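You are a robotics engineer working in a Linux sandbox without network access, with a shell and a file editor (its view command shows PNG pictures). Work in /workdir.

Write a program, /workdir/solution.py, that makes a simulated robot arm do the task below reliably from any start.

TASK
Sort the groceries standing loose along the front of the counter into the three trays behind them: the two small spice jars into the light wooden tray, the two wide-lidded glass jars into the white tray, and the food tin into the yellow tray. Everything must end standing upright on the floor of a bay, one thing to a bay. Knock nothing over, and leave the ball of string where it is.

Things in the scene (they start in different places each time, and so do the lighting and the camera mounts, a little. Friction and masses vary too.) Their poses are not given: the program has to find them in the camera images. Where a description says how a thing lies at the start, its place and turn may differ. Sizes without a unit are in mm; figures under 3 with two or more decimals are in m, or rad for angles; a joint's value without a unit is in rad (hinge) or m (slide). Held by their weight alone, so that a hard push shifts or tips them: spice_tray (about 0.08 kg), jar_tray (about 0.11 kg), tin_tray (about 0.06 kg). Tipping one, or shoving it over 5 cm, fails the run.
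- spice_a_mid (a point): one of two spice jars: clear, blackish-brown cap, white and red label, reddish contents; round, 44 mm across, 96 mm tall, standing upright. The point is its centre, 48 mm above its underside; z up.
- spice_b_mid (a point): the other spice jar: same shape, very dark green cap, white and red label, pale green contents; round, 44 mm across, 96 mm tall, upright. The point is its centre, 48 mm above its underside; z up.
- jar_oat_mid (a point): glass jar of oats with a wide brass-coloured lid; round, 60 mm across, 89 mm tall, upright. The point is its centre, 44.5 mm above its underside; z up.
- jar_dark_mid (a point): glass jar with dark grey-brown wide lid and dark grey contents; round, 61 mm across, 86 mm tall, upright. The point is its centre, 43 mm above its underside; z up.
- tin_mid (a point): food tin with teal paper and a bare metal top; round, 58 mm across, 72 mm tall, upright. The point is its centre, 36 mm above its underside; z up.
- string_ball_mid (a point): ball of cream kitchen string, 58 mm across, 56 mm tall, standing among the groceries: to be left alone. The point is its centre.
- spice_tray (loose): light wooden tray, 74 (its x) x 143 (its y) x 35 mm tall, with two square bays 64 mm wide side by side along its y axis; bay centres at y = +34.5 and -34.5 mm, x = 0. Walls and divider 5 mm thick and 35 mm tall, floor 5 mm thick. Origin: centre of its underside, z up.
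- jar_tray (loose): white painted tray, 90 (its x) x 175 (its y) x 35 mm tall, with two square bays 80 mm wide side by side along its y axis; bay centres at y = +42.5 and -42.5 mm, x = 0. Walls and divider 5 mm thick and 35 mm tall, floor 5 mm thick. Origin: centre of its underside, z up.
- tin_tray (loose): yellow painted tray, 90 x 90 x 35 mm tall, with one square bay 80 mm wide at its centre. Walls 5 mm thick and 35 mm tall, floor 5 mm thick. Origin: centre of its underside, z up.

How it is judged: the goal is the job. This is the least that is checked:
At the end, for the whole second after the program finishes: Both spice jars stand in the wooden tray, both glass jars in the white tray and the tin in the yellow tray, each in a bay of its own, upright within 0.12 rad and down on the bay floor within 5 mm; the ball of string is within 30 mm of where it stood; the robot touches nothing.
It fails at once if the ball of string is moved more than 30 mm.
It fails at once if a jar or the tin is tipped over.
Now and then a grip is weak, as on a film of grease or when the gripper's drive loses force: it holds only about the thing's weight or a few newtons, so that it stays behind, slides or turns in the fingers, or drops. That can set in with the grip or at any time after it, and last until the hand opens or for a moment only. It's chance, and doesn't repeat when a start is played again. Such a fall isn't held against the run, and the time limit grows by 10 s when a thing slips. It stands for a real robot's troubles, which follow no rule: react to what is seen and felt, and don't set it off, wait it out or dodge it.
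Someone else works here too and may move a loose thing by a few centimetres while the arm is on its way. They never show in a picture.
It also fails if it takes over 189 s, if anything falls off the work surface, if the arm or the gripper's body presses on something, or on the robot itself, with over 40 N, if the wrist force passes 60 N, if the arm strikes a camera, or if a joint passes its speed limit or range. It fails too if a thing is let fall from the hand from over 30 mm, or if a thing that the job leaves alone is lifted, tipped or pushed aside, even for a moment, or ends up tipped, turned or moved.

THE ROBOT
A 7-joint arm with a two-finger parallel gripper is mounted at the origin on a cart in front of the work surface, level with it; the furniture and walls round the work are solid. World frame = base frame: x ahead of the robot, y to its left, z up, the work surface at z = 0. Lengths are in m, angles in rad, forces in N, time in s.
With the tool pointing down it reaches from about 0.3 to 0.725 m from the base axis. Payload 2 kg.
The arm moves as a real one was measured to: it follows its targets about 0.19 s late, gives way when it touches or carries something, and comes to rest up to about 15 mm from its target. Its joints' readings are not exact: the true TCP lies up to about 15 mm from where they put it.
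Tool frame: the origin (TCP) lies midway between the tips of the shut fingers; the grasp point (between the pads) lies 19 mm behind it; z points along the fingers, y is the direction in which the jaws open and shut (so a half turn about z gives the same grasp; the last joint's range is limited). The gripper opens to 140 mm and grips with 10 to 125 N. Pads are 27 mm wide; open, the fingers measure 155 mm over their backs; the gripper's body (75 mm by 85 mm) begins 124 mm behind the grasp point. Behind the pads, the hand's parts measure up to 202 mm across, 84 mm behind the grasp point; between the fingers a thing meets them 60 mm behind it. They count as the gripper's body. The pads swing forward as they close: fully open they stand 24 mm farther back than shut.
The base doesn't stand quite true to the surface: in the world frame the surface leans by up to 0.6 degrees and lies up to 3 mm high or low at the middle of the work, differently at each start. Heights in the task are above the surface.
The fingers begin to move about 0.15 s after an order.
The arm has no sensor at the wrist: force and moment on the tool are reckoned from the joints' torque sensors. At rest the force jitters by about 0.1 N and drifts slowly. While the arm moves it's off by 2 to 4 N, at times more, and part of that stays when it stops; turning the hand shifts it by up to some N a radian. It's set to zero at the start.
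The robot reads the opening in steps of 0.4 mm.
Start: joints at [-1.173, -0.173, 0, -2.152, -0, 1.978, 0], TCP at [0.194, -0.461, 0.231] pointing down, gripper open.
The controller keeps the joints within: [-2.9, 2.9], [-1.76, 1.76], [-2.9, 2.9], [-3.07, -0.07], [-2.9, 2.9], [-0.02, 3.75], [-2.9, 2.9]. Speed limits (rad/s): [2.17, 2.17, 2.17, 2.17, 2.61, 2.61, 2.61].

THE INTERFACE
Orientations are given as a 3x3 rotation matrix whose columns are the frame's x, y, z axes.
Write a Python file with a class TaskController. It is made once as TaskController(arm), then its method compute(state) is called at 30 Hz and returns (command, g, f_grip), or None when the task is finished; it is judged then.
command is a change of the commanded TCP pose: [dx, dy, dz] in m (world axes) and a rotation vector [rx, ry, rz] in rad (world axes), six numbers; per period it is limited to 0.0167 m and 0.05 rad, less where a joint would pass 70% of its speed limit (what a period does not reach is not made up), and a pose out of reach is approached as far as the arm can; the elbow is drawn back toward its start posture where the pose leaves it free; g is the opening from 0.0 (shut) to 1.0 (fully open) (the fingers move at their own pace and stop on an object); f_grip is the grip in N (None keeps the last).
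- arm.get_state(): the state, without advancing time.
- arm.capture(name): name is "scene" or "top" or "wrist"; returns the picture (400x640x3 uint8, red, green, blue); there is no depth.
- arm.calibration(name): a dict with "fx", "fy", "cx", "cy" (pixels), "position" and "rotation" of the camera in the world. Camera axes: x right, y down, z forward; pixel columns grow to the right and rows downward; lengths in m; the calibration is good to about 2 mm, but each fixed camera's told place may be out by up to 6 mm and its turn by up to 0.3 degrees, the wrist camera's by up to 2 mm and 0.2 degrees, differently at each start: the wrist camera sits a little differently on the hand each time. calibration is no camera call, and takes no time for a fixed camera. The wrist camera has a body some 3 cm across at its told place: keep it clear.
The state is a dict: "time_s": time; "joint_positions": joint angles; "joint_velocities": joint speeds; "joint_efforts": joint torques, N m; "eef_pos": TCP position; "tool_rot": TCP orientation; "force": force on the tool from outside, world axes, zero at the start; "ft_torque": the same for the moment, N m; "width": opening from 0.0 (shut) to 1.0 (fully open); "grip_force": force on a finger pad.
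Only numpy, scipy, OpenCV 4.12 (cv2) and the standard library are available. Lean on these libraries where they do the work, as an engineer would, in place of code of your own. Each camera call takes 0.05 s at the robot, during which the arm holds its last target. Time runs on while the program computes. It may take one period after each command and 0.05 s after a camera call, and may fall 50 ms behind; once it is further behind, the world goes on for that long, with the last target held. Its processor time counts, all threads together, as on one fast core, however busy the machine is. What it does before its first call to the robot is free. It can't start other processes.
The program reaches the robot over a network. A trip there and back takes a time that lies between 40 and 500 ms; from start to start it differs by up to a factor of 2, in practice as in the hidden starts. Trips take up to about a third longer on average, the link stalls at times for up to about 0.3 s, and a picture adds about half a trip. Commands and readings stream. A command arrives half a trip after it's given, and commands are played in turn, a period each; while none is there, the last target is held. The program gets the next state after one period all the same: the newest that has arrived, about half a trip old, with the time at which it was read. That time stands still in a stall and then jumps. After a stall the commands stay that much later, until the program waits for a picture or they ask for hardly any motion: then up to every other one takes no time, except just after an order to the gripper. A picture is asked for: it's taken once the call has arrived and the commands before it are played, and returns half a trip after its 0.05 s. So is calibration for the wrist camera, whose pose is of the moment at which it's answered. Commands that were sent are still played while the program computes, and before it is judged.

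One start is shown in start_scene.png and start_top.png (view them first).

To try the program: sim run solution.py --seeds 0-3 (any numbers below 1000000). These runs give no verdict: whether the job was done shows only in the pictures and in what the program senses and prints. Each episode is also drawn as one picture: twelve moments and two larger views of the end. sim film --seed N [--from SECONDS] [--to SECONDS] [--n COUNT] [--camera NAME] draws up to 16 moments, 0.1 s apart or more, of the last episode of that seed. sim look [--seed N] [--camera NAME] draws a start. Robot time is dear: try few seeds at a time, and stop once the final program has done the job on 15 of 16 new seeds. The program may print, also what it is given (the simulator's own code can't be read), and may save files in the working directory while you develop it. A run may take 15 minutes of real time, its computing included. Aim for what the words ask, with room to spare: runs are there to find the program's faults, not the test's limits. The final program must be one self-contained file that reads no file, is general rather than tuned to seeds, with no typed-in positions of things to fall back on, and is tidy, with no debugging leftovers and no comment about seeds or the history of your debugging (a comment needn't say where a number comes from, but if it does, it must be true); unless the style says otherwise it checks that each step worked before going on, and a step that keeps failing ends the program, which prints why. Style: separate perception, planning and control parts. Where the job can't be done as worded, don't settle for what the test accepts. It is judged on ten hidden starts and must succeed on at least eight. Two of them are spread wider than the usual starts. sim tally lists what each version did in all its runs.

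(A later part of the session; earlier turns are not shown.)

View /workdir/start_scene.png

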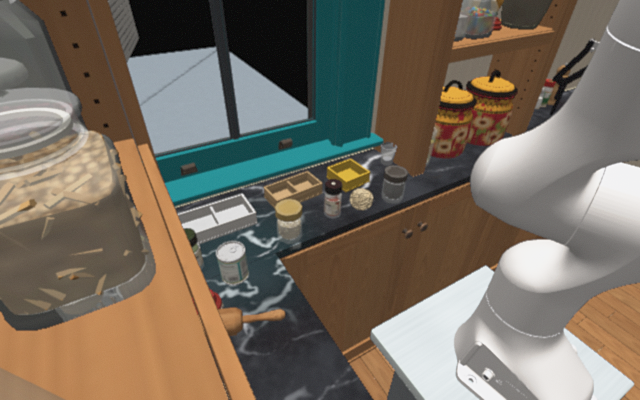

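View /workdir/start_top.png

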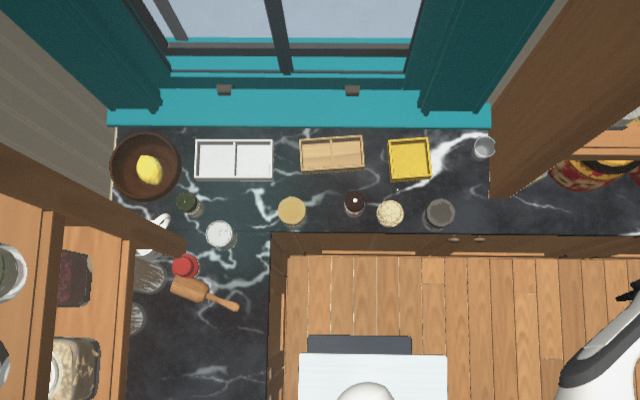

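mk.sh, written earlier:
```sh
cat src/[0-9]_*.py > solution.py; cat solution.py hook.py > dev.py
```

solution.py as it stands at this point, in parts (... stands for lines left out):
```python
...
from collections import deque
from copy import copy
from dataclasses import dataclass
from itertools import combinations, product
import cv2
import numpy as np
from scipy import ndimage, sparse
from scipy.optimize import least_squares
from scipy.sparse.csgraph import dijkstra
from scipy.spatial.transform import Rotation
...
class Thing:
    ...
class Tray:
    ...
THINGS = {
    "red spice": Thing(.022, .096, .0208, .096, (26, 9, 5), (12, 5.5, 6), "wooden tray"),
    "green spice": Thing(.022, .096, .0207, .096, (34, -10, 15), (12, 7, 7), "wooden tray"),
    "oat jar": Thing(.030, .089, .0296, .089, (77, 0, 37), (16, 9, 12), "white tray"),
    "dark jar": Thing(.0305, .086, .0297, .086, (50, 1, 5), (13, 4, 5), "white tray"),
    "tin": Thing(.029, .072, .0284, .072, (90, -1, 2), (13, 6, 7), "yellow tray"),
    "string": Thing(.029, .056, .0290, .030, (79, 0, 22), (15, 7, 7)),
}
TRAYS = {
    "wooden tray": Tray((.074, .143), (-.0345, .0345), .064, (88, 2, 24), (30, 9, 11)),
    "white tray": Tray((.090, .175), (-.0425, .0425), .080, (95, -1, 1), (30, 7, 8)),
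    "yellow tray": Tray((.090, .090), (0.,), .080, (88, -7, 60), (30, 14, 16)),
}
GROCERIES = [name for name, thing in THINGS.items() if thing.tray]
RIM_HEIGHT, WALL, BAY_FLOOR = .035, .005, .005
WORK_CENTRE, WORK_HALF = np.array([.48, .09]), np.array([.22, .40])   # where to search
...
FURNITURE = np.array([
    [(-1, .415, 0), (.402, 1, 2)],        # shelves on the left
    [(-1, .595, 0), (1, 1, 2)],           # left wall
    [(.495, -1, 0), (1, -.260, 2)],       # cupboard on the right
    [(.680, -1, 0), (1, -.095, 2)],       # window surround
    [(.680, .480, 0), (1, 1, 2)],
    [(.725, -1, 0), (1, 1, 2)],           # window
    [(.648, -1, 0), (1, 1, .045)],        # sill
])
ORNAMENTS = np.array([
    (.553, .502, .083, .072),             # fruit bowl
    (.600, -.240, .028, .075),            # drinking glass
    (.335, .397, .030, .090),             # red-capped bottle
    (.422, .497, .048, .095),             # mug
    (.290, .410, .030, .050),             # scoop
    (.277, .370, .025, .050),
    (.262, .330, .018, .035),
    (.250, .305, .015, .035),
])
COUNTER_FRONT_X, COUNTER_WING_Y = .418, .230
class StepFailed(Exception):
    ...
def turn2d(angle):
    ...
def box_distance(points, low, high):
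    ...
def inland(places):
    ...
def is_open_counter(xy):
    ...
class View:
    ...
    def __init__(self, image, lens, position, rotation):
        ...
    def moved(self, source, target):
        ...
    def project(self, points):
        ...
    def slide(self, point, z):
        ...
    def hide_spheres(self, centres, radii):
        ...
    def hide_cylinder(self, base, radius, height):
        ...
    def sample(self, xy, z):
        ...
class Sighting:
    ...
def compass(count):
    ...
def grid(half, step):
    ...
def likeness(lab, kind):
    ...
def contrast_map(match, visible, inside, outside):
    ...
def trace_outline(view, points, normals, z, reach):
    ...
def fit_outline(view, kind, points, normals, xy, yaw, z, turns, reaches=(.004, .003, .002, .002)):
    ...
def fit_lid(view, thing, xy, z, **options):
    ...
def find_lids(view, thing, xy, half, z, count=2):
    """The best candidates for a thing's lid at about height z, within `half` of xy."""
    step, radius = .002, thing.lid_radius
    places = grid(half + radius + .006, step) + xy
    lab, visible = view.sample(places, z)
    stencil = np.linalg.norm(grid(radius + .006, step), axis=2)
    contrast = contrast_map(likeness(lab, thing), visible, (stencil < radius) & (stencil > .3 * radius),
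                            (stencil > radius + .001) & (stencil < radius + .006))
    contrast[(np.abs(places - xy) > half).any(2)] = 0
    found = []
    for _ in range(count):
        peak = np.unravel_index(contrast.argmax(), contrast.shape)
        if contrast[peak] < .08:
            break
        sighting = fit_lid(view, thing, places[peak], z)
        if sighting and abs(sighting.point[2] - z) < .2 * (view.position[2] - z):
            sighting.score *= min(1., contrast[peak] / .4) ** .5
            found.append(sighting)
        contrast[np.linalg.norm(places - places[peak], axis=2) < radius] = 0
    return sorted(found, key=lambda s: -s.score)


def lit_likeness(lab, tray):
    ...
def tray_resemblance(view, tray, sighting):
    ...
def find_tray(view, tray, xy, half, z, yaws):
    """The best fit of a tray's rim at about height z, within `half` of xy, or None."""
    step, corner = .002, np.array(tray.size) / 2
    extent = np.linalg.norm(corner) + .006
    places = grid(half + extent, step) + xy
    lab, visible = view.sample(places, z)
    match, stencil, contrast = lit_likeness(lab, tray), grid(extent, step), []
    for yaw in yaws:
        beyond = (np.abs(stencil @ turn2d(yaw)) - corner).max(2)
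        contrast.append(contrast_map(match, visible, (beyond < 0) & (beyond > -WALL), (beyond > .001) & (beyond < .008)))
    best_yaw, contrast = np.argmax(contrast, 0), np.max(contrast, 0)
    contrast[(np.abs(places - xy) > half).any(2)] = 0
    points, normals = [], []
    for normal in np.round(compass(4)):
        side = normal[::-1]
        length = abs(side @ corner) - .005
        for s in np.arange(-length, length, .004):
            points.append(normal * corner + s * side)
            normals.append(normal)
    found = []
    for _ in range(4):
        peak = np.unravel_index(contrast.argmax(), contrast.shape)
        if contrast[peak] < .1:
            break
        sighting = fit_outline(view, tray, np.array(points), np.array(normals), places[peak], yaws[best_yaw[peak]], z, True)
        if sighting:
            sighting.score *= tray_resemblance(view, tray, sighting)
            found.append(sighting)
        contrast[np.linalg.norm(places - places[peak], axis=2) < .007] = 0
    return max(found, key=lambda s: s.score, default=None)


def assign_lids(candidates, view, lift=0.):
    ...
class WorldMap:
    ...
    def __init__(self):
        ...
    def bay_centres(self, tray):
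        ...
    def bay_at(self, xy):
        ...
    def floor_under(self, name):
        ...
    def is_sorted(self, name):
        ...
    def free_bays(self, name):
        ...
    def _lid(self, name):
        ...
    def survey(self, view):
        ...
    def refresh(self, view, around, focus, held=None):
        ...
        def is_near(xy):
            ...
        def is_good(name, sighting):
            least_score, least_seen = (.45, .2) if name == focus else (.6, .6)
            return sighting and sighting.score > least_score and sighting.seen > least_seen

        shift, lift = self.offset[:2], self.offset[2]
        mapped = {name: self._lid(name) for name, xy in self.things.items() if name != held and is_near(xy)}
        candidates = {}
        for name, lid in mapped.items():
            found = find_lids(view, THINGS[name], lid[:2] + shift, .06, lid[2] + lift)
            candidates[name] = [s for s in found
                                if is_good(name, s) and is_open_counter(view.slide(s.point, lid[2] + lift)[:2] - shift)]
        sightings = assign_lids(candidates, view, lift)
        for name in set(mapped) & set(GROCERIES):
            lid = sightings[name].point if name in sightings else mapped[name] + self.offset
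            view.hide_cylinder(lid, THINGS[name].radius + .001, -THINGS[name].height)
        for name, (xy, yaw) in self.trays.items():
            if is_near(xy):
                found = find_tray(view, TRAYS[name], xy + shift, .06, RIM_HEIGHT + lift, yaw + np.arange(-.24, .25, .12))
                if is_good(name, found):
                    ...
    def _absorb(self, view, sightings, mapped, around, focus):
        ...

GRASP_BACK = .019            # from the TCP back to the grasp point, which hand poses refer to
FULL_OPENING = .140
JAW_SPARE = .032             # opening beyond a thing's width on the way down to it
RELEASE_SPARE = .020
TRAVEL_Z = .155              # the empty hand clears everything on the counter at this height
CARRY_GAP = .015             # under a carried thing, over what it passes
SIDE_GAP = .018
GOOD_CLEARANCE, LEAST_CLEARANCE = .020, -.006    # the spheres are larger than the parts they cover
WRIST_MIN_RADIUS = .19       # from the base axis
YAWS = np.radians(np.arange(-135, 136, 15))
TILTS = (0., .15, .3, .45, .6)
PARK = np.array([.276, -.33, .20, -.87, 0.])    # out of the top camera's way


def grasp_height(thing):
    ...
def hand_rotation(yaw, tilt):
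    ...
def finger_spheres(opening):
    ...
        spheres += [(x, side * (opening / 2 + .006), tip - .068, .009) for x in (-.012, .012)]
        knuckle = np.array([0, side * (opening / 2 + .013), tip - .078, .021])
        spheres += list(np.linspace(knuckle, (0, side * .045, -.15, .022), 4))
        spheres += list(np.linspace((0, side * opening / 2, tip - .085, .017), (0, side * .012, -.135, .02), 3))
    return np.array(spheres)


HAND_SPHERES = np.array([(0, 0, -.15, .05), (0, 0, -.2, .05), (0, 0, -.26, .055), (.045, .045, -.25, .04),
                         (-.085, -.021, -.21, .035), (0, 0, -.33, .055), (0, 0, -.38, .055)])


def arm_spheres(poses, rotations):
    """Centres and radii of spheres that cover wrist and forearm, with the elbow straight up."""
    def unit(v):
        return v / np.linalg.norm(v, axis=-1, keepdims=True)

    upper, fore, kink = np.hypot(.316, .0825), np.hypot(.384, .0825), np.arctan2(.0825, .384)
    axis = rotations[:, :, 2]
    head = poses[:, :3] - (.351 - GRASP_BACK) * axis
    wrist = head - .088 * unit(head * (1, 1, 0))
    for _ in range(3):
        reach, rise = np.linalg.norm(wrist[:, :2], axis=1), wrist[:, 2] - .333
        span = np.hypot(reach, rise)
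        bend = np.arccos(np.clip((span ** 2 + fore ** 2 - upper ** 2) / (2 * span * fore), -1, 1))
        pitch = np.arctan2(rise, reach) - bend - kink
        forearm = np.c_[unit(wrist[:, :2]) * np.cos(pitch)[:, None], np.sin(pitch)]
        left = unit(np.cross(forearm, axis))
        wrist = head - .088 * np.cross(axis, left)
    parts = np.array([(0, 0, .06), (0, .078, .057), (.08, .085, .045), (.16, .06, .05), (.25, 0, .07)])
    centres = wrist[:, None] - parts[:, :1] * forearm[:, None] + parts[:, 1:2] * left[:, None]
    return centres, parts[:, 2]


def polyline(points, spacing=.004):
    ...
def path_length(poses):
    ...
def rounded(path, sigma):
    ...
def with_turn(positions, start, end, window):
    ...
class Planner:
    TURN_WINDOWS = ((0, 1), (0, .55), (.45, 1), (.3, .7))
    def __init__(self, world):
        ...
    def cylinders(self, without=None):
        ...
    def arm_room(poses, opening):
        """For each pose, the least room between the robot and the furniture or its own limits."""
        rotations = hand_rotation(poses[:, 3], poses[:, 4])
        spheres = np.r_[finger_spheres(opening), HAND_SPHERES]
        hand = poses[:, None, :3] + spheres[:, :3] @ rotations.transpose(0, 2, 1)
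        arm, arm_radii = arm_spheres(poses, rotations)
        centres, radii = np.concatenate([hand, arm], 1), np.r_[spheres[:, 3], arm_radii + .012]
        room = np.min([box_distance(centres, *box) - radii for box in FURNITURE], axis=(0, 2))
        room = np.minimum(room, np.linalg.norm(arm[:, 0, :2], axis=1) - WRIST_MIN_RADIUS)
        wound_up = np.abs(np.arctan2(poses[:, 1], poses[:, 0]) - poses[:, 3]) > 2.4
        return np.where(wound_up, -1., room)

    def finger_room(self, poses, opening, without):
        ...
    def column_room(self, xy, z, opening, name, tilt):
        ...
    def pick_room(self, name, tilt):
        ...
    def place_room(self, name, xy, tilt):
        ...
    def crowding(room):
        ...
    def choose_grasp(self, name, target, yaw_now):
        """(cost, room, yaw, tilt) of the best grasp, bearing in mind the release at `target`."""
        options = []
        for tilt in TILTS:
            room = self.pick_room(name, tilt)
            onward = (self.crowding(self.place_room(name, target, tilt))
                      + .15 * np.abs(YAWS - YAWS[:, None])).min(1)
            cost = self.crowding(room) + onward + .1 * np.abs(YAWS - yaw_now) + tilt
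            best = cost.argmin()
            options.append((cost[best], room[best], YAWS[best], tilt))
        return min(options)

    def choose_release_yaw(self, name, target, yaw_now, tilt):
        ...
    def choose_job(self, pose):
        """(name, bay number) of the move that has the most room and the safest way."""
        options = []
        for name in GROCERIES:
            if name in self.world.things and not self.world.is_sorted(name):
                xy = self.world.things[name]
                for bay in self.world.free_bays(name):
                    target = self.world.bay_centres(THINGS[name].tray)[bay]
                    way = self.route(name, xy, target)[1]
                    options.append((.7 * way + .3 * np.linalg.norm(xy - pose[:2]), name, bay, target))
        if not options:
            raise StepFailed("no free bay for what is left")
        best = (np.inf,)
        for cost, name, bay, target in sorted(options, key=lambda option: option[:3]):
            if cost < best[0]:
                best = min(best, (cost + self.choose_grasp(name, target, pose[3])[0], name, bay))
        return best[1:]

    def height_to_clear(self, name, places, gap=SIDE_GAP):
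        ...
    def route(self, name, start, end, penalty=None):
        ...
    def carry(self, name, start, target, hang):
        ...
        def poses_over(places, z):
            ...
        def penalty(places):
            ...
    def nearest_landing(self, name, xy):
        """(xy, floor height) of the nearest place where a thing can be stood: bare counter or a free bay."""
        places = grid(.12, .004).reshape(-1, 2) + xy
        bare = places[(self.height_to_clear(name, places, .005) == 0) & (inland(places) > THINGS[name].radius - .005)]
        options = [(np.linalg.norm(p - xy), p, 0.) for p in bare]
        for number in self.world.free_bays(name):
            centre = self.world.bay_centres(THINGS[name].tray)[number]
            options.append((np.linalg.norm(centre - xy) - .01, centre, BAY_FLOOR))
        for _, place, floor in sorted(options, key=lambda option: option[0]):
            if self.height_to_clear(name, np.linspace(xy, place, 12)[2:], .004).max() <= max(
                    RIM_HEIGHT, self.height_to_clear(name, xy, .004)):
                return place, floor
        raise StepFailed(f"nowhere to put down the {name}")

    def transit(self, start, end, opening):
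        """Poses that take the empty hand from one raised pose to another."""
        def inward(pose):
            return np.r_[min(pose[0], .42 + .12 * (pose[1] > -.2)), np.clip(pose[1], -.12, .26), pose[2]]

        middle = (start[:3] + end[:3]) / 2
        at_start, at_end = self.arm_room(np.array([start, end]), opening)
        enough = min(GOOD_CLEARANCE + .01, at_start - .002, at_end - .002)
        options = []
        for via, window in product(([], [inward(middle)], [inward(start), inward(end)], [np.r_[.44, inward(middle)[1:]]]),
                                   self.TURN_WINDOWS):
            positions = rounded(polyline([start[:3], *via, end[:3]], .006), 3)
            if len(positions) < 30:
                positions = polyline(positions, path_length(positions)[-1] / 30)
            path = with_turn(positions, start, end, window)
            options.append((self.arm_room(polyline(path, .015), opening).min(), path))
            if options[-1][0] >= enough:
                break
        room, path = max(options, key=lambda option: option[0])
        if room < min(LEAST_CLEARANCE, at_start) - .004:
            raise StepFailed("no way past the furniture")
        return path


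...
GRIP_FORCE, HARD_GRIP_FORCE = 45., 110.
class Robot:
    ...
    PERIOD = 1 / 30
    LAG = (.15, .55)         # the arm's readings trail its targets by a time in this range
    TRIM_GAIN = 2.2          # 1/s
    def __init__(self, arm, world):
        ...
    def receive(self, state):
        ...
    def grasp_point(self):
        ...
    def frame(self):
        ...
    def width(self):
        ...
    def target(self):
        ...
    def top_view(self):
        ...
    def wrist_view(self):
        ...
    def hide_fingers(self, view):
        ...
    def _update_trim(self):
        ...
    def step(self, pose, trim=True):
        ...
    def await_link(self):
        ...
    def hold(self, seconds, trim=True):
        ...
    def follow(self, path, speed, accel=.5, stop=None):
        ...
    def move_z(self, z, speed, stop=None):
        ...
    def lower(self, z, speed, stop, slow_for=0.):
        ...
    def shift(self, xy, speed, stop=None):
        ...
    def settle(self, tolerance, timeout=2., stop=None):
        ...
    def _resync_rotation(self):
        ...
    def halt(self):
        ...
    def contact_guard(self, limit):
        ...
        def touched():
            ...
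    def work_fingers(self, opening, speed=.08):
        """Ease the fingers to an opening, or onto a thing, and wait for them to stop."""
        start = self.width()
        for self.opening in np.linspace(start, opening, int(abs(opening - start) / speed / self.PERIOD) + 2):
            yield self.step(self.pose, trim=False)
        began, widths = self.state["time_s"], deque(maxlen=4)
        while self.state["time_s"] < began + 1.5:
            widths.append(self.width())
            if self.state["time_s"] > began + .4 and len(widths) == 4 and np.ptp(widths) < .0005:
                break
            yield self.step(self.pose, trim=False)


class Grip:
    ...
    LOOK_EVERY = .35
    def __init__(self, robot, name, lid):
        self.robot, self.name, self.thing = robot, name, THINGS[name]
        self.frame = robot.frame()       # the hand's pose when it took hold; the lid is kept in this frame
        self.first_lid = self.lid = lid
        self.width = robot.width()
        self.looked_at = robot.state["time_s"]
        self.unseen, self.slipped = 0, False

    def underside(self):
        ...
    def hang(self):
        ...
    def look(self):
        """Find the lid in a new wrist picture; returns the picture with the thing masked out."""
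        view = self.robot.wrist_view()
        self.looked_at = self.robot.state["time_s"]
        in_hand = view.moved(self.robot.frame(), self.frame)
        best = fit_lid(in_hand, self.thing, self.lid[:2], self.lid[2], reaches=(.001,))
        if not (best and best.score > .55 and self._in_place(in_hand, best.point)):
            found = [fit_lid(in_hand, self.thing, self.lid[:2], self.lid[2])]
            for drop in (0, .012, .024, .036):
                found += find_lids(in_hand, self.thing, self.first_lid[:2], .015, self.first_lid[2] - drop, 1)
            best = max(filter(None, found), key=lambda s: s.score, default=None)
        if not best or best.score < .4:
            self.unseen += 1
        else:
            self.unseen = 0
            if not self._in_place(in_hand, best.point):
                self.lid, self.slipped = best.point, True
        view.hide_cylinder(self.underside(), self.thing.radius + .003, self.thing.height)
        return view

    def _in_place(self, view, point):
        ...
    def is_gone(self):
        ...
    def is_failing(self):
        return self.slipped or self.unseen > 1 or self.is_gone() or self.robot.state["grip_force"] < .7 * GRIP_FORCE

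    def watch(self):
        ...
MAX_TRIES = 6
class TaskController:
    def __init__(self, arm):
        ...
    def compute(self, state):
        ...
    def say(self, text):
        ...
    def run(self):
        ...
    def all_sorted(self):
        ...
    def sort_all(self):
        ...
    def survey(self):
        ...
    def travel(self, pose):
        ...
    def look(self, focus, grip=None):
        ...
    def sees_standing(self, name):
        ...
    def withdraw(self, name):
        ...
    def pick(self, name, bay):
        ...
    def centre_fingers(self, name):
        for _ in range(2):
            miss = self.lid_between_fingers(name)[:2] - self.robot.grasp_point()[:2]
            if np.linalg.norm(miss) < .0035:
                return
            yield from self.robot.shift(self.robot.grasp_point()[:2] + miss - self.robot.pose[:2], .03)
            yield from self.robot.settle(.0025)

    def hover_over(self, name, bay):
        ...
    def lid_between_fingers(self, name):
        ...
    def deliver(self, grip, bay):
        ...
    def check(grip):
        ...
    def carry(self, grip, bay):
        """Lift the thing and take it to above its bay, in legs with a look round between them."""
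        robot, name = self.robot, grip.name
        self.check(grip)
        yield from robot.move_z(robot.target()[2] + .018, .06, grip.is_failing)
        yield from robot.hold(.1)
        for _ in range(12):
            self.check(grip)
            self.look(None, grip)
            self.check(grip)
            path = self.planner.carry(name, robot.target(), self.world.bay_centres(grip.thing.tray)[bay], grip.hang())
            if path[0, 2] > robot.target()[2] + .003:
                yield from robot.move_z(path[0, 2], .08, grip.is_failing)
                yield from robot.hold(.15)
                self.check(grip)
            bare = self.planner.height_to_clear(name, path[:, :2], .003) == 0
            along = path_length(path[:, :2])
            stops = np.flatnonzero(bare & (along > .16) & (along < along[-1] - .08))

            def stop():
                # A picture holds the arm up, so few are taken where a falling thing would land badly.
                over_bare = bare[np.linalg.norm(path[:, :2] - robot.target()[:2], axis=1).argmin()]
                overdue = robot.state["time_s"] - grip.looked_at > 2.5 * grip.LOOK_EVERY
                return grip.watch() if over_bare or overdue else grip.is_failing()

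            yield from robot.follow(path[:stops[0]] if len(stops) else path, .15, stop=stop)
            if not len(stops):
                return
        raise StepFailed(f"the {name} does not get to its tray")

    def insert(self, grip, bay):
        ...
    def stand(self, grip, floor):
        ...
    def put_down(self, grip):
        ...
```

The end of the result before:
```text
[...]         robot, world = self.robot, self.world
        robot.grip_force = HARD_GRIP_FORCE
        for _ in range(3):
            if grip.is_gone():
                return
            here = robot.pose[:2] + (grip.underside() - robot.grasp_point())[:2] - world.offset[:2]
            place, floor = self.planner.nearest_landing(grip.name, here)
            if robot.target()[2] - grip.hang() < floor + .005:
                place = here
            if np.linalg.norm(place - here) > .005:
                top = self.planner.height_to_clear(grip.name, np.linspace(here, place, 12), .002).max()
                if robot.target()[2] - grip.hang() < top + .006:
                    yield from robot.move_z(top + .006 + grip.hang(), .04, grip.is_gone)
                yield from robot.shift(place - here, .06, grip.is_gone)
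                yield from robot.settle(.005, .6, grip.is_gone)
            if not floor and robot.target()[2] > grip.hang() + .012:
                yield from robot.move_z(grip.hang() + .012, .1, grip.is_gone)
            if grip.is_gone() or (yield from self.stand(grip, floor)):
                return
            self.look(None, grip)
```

```bash
cd /workdir; python3 - <<'E'
def sub(f,*pairs):
    s=open(f).read()
    for a,b in pairs:
        assert a in s,(f,a); s=s.replace(a,b)
    open(f,'w').write(s)
sub('src/5_task.py',("""        return self.slipped or self.unseen > 1 or self.is_gone() or self.robot.state["grip_force"] < .7 * GRIP_FORCE""",
'''        """Whether the grip has shown any sign of failing; once it has, it is not trusted again."""
        if self.unseen > 1 or self.is_gone() or self.robot.state["grip_force"] < .7 * GRIP_FORCE:
            self.failed = True
        return self.failed'''),("self.slipped","self.failed"))
sub('src/6_job.py',("""        yield from robot.hold(.1)
        for _ in range(12):
""","""        for _ in range(12):
            self.check(grip)
            yield from robot.hold(.2)
"""),("""            self.check(grip)
            yield from robot.hold(.2)
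            self.check(grip)
""","""            yield from robot.settle(.03, .3, grip.is_failing)
            self.check(grip)
"""),("""            miss = self.lid_between_fingers(name)[:2] - self.robot.grasp_point()[:2]
            if np.linalg.norm(miss) < .0035:
                return
            yield from self.robot.shift(self.robot.grasp_point()[:2] + miss - self.robot.pose[:2], .03)
""","""            lid = self.lid_between_fingers(name)[:2]
            if np.linalg.norm(lid - self.robot.grasp_point()[:2]) < .0035:
                return
            yield from self.robot.shift(lid - self.robot.pose[:2], .03)
"""))
sub('src/4_ctrl.py',("""        for self.opening in np.linspace(start, opening, int(abs(opening - start) / speed / self.PERIOD) + 2):
""","""        for value in np.linspace(start, opening, int(abs(opening - start) / speed / self.PERIOD) + 2):
            self.opening = value
"""),("+ 1e-9))\n        gain","+ 1e-9))    # a dead zone, against hunting\n        gain"))
sub('src/3_plan.py',("""        options = []
        for via, window in product(([], [inward(middle)], [inward(start), inward(end)], [np.r_[.44, inward(middle)[1:]]]),
                                   self.TURN_WINDOWS):
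""","""        detours = [], [inward(middle)], [inward(start), inward(end)], [np.r_[.44, inward(middle)[1:]]]
        options = []
        for via, window in product(detours, self.TURN_WINDOWS):
"""),("        def inward(pose):\n","        def inward(pose):\n            \"\"\"The nearest position well clear of the furniture.\"\"\"\n"),
("HAND_SPHERES = ","# Gripper body, flange, camera and last joint, given like the fingers' spheres.\nHAND_SPHERES = "),
("    parts = np.array","    # Each part: how far back along the forearm, how far to its left, radius.\n    parts = np.array"),
("SIDE_GAP = .018\n","SIDE_GAP = .018              # beside a carried thing\n"),
("        wound_up = np.abs(np.arctan2(poses[:, 1], poses[:, 0]) - poses[:, 3]) > 2.4\n","        wound_up = np.abs(np.arctan2(poses[:, 1], poses[:, 0]) - poses[:, 3]) > 2.4    # the last joint's range\n"),
("""        for _, place, floor in sorted(options, key=lambda option: option[0]):
            if self.height_to_clear(name, np.linspace(xy, place, 12)[2:], .004).max() <= max(
                    RIM_HEIGHT, self.height_to_clear(name, xy, .004)):
""","""        passable = max(RIM_HEIGHT, self.height_to_clear(name, xy, .004))
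        for _, place, floor in sorted(options, key=lambda option: option[0]):
            if self.height_to_clear(name, np.linspace(xy, place, 12)[2:], .004).max() <= passable:
"""))
sub('src/1_perc.py',("""        contrast.append(contrast_map(match, visible, (beyond < 0) & (beyond > -WALL), (beyond > .001) & (beyond < .008)))
""","""        rim, surround = (beyond < 0) & (beyond > -WALL), (beyond > .001) & (beyond < .008)
        contrast.append(contrast_map(match, visible, rim, surround))
"""),("""    found = []
    for _ in range(4):""","""    points, normals, found = np.array(points), np.array(normals), []
    for _ in range(4):"""),("np.array(points), np.array(normals), places[peak], yaws[best_yaw[peak]], z, True)","points, normals, places[peak], yaws[best_yaw[peak]], z, turns=True)"))
sub('src/2_map.py',("""                found = find_tray(view, TRAYS[name], xy + shift, .06, RIM_HEIGHT + lift, yaw + np.arange(-.24, .25, .12))
""","""                yaws = yaw + np.arange(-.24, .25, .12)
                found = find_tray(view, TRAYS[name], xy + shift, .06, RIM_HEIGHT + lift, yaws)
"""))
E
sh mk.sh; awk 'length>120{print FNR}' solution.py; grep -n "dev\]\|seed" solution.py; md5sum solution.py; sim run solution.py --seeds 100-107 | grep -v "stands in\|printed"
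```

```text
2b5c068cd6c3aedc333d8f1e5d898cf6  solution.py
seed 100: ran (105.55 s, 6.98 s of it while the program computed)
  peaks (forces smoothed over 0.04 s; joint_speed as a share of its limit): {'wrist_N': 5.7, 'joint_speed': 0.48}
     103.0 s  done: all five stand in their bays
seed 101: ran (123.46 s, 7.57 s of it while the program computed)
  peaks (forces smoothed over 0.04 s; joint_speed as a share of its limit): {'wrist_N': 6.46, 'joint_speed': 0.5}
       9.2 s  the grip on the red spice is weak: gripping again
      28.5 s  the grip on the oat jar is weak: gripping again
     120.9 s  done: all five stand in their bays
seed 102: ran (112.83 s, 10.83 s of it while the program computed)
  peaks (forces smoothed over 0.04 s; joint_speed as a share of its limit): {'wrist_N': 8.28, 'joint_speed': 0.4}; upsets: ['spice_a was moved 26 mm at 20.8 s']
     100.6 s  cannot see the wooden tray
     110.3 s  giving up: cannot find standing: red spice
seed 103: ran (119.16 s, 8.12 s of it while the program computed)
  peaks (forces smoothed over 0.04 s; joint_speed as a share of its limit): {'wrist_N': 6.49, 'joint_speed': 0.46}; upsets: ['spice_a was moved 18 mm at 8.4 s']
      91.1 s  the grip on the red spice is weak: gripping again
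     116.6 s  done: all five stand in their bays
seed 104: ran (98.58 s, 6.38 s of it while the program computed)
  peaks (forces smoothed over 0.04 s; joint_speed as a share of its limit): {'wrist_N': 6.32, 'joint_speed': 0.39}
      96.0 s  done: all five stand in their bays
seed 105: ran (111.65 s, 7.92 s of it while the program computed)
  peaks (forces smoothed over 0.04 s; joint_speed as a share of its limit): {'wrist_N': 5.72, 'joint_speed': 0.33}; upsets: ['spice_a was moved 29 mm at 7.5 s']
     109.1 s  done: all five stand in their bays
seed 106: ran (122.48 s, 8.32 s of it while the program computed)
  peaks (forces smoothed over 0.04 s; joint_speed as a share of its limit): {'wrist_N': 6.5, 'joint_speed': 0.48}
      12.2 s  the grip on the red spice failed
      21.6 s  the grip on the red spice is weak: gripping again
      23.8 s  the grip on the red spice is weak: gripping again
     119.9 s  done: all five stand in their bays
seed 107: ran (104.28 s, 6.74 s of it while the program computed)
  peaks (forces smoothed over 0.04 s; joint_speed as a share of its limit): {'wrist_N': 5.1, 'joint_speed': 0.32}
     101.7 s  done: all five stand in their bays
seed 100 drawn, picture: /workdir/pics/film_42_100.png
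seed 101 drawn, picture: /workdir/pics/film_42_101.png
seed 102 drawn, picture: /workdir/pics/film_42_102.png
seed 103 drawn, picture: /workdir/pics/film_42_103.png
seed 104 drawn, picture: /workdir/pics/film_42_104.png
seed 105 drawn, picture: /workdir/pics/film_42_105.png
seed 106 drawn, picture: /workdir/pics/film_42_106.png
seed 107 drawn, picture: /workdir/pics/film_42_107.png
8 run
```

```bash
cd /workdir; sim film --seed 102 --from 88 --to 103 --n 16 --camera wrist
```

View /workdir/pics/film_42_102.png

```text
picture: /workdir/pics/part_4_102.png
```

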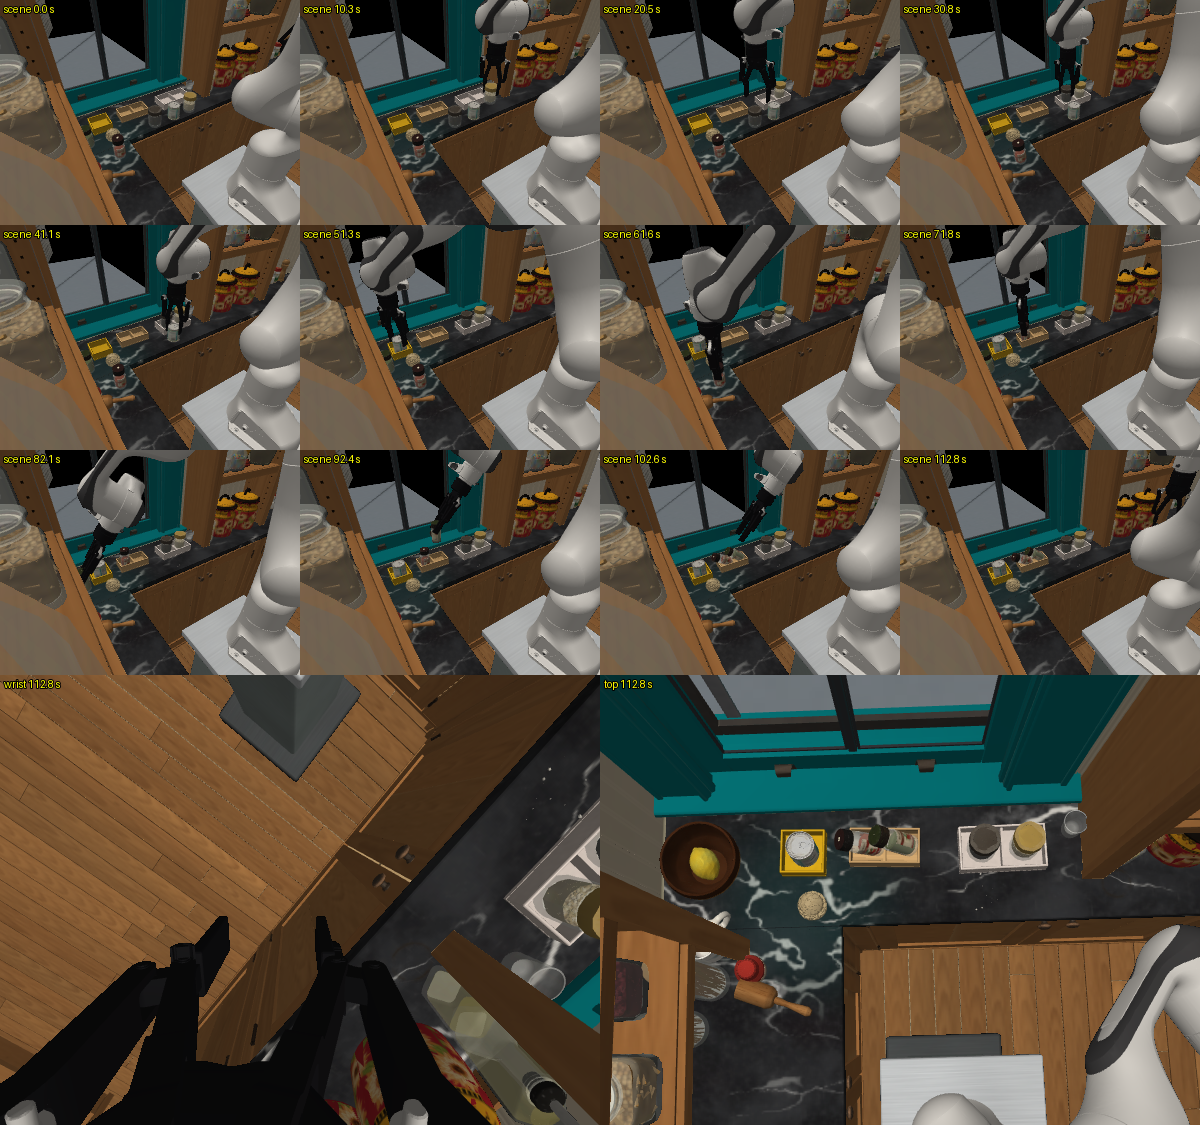

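View /workdir/pics/part_4_102.png

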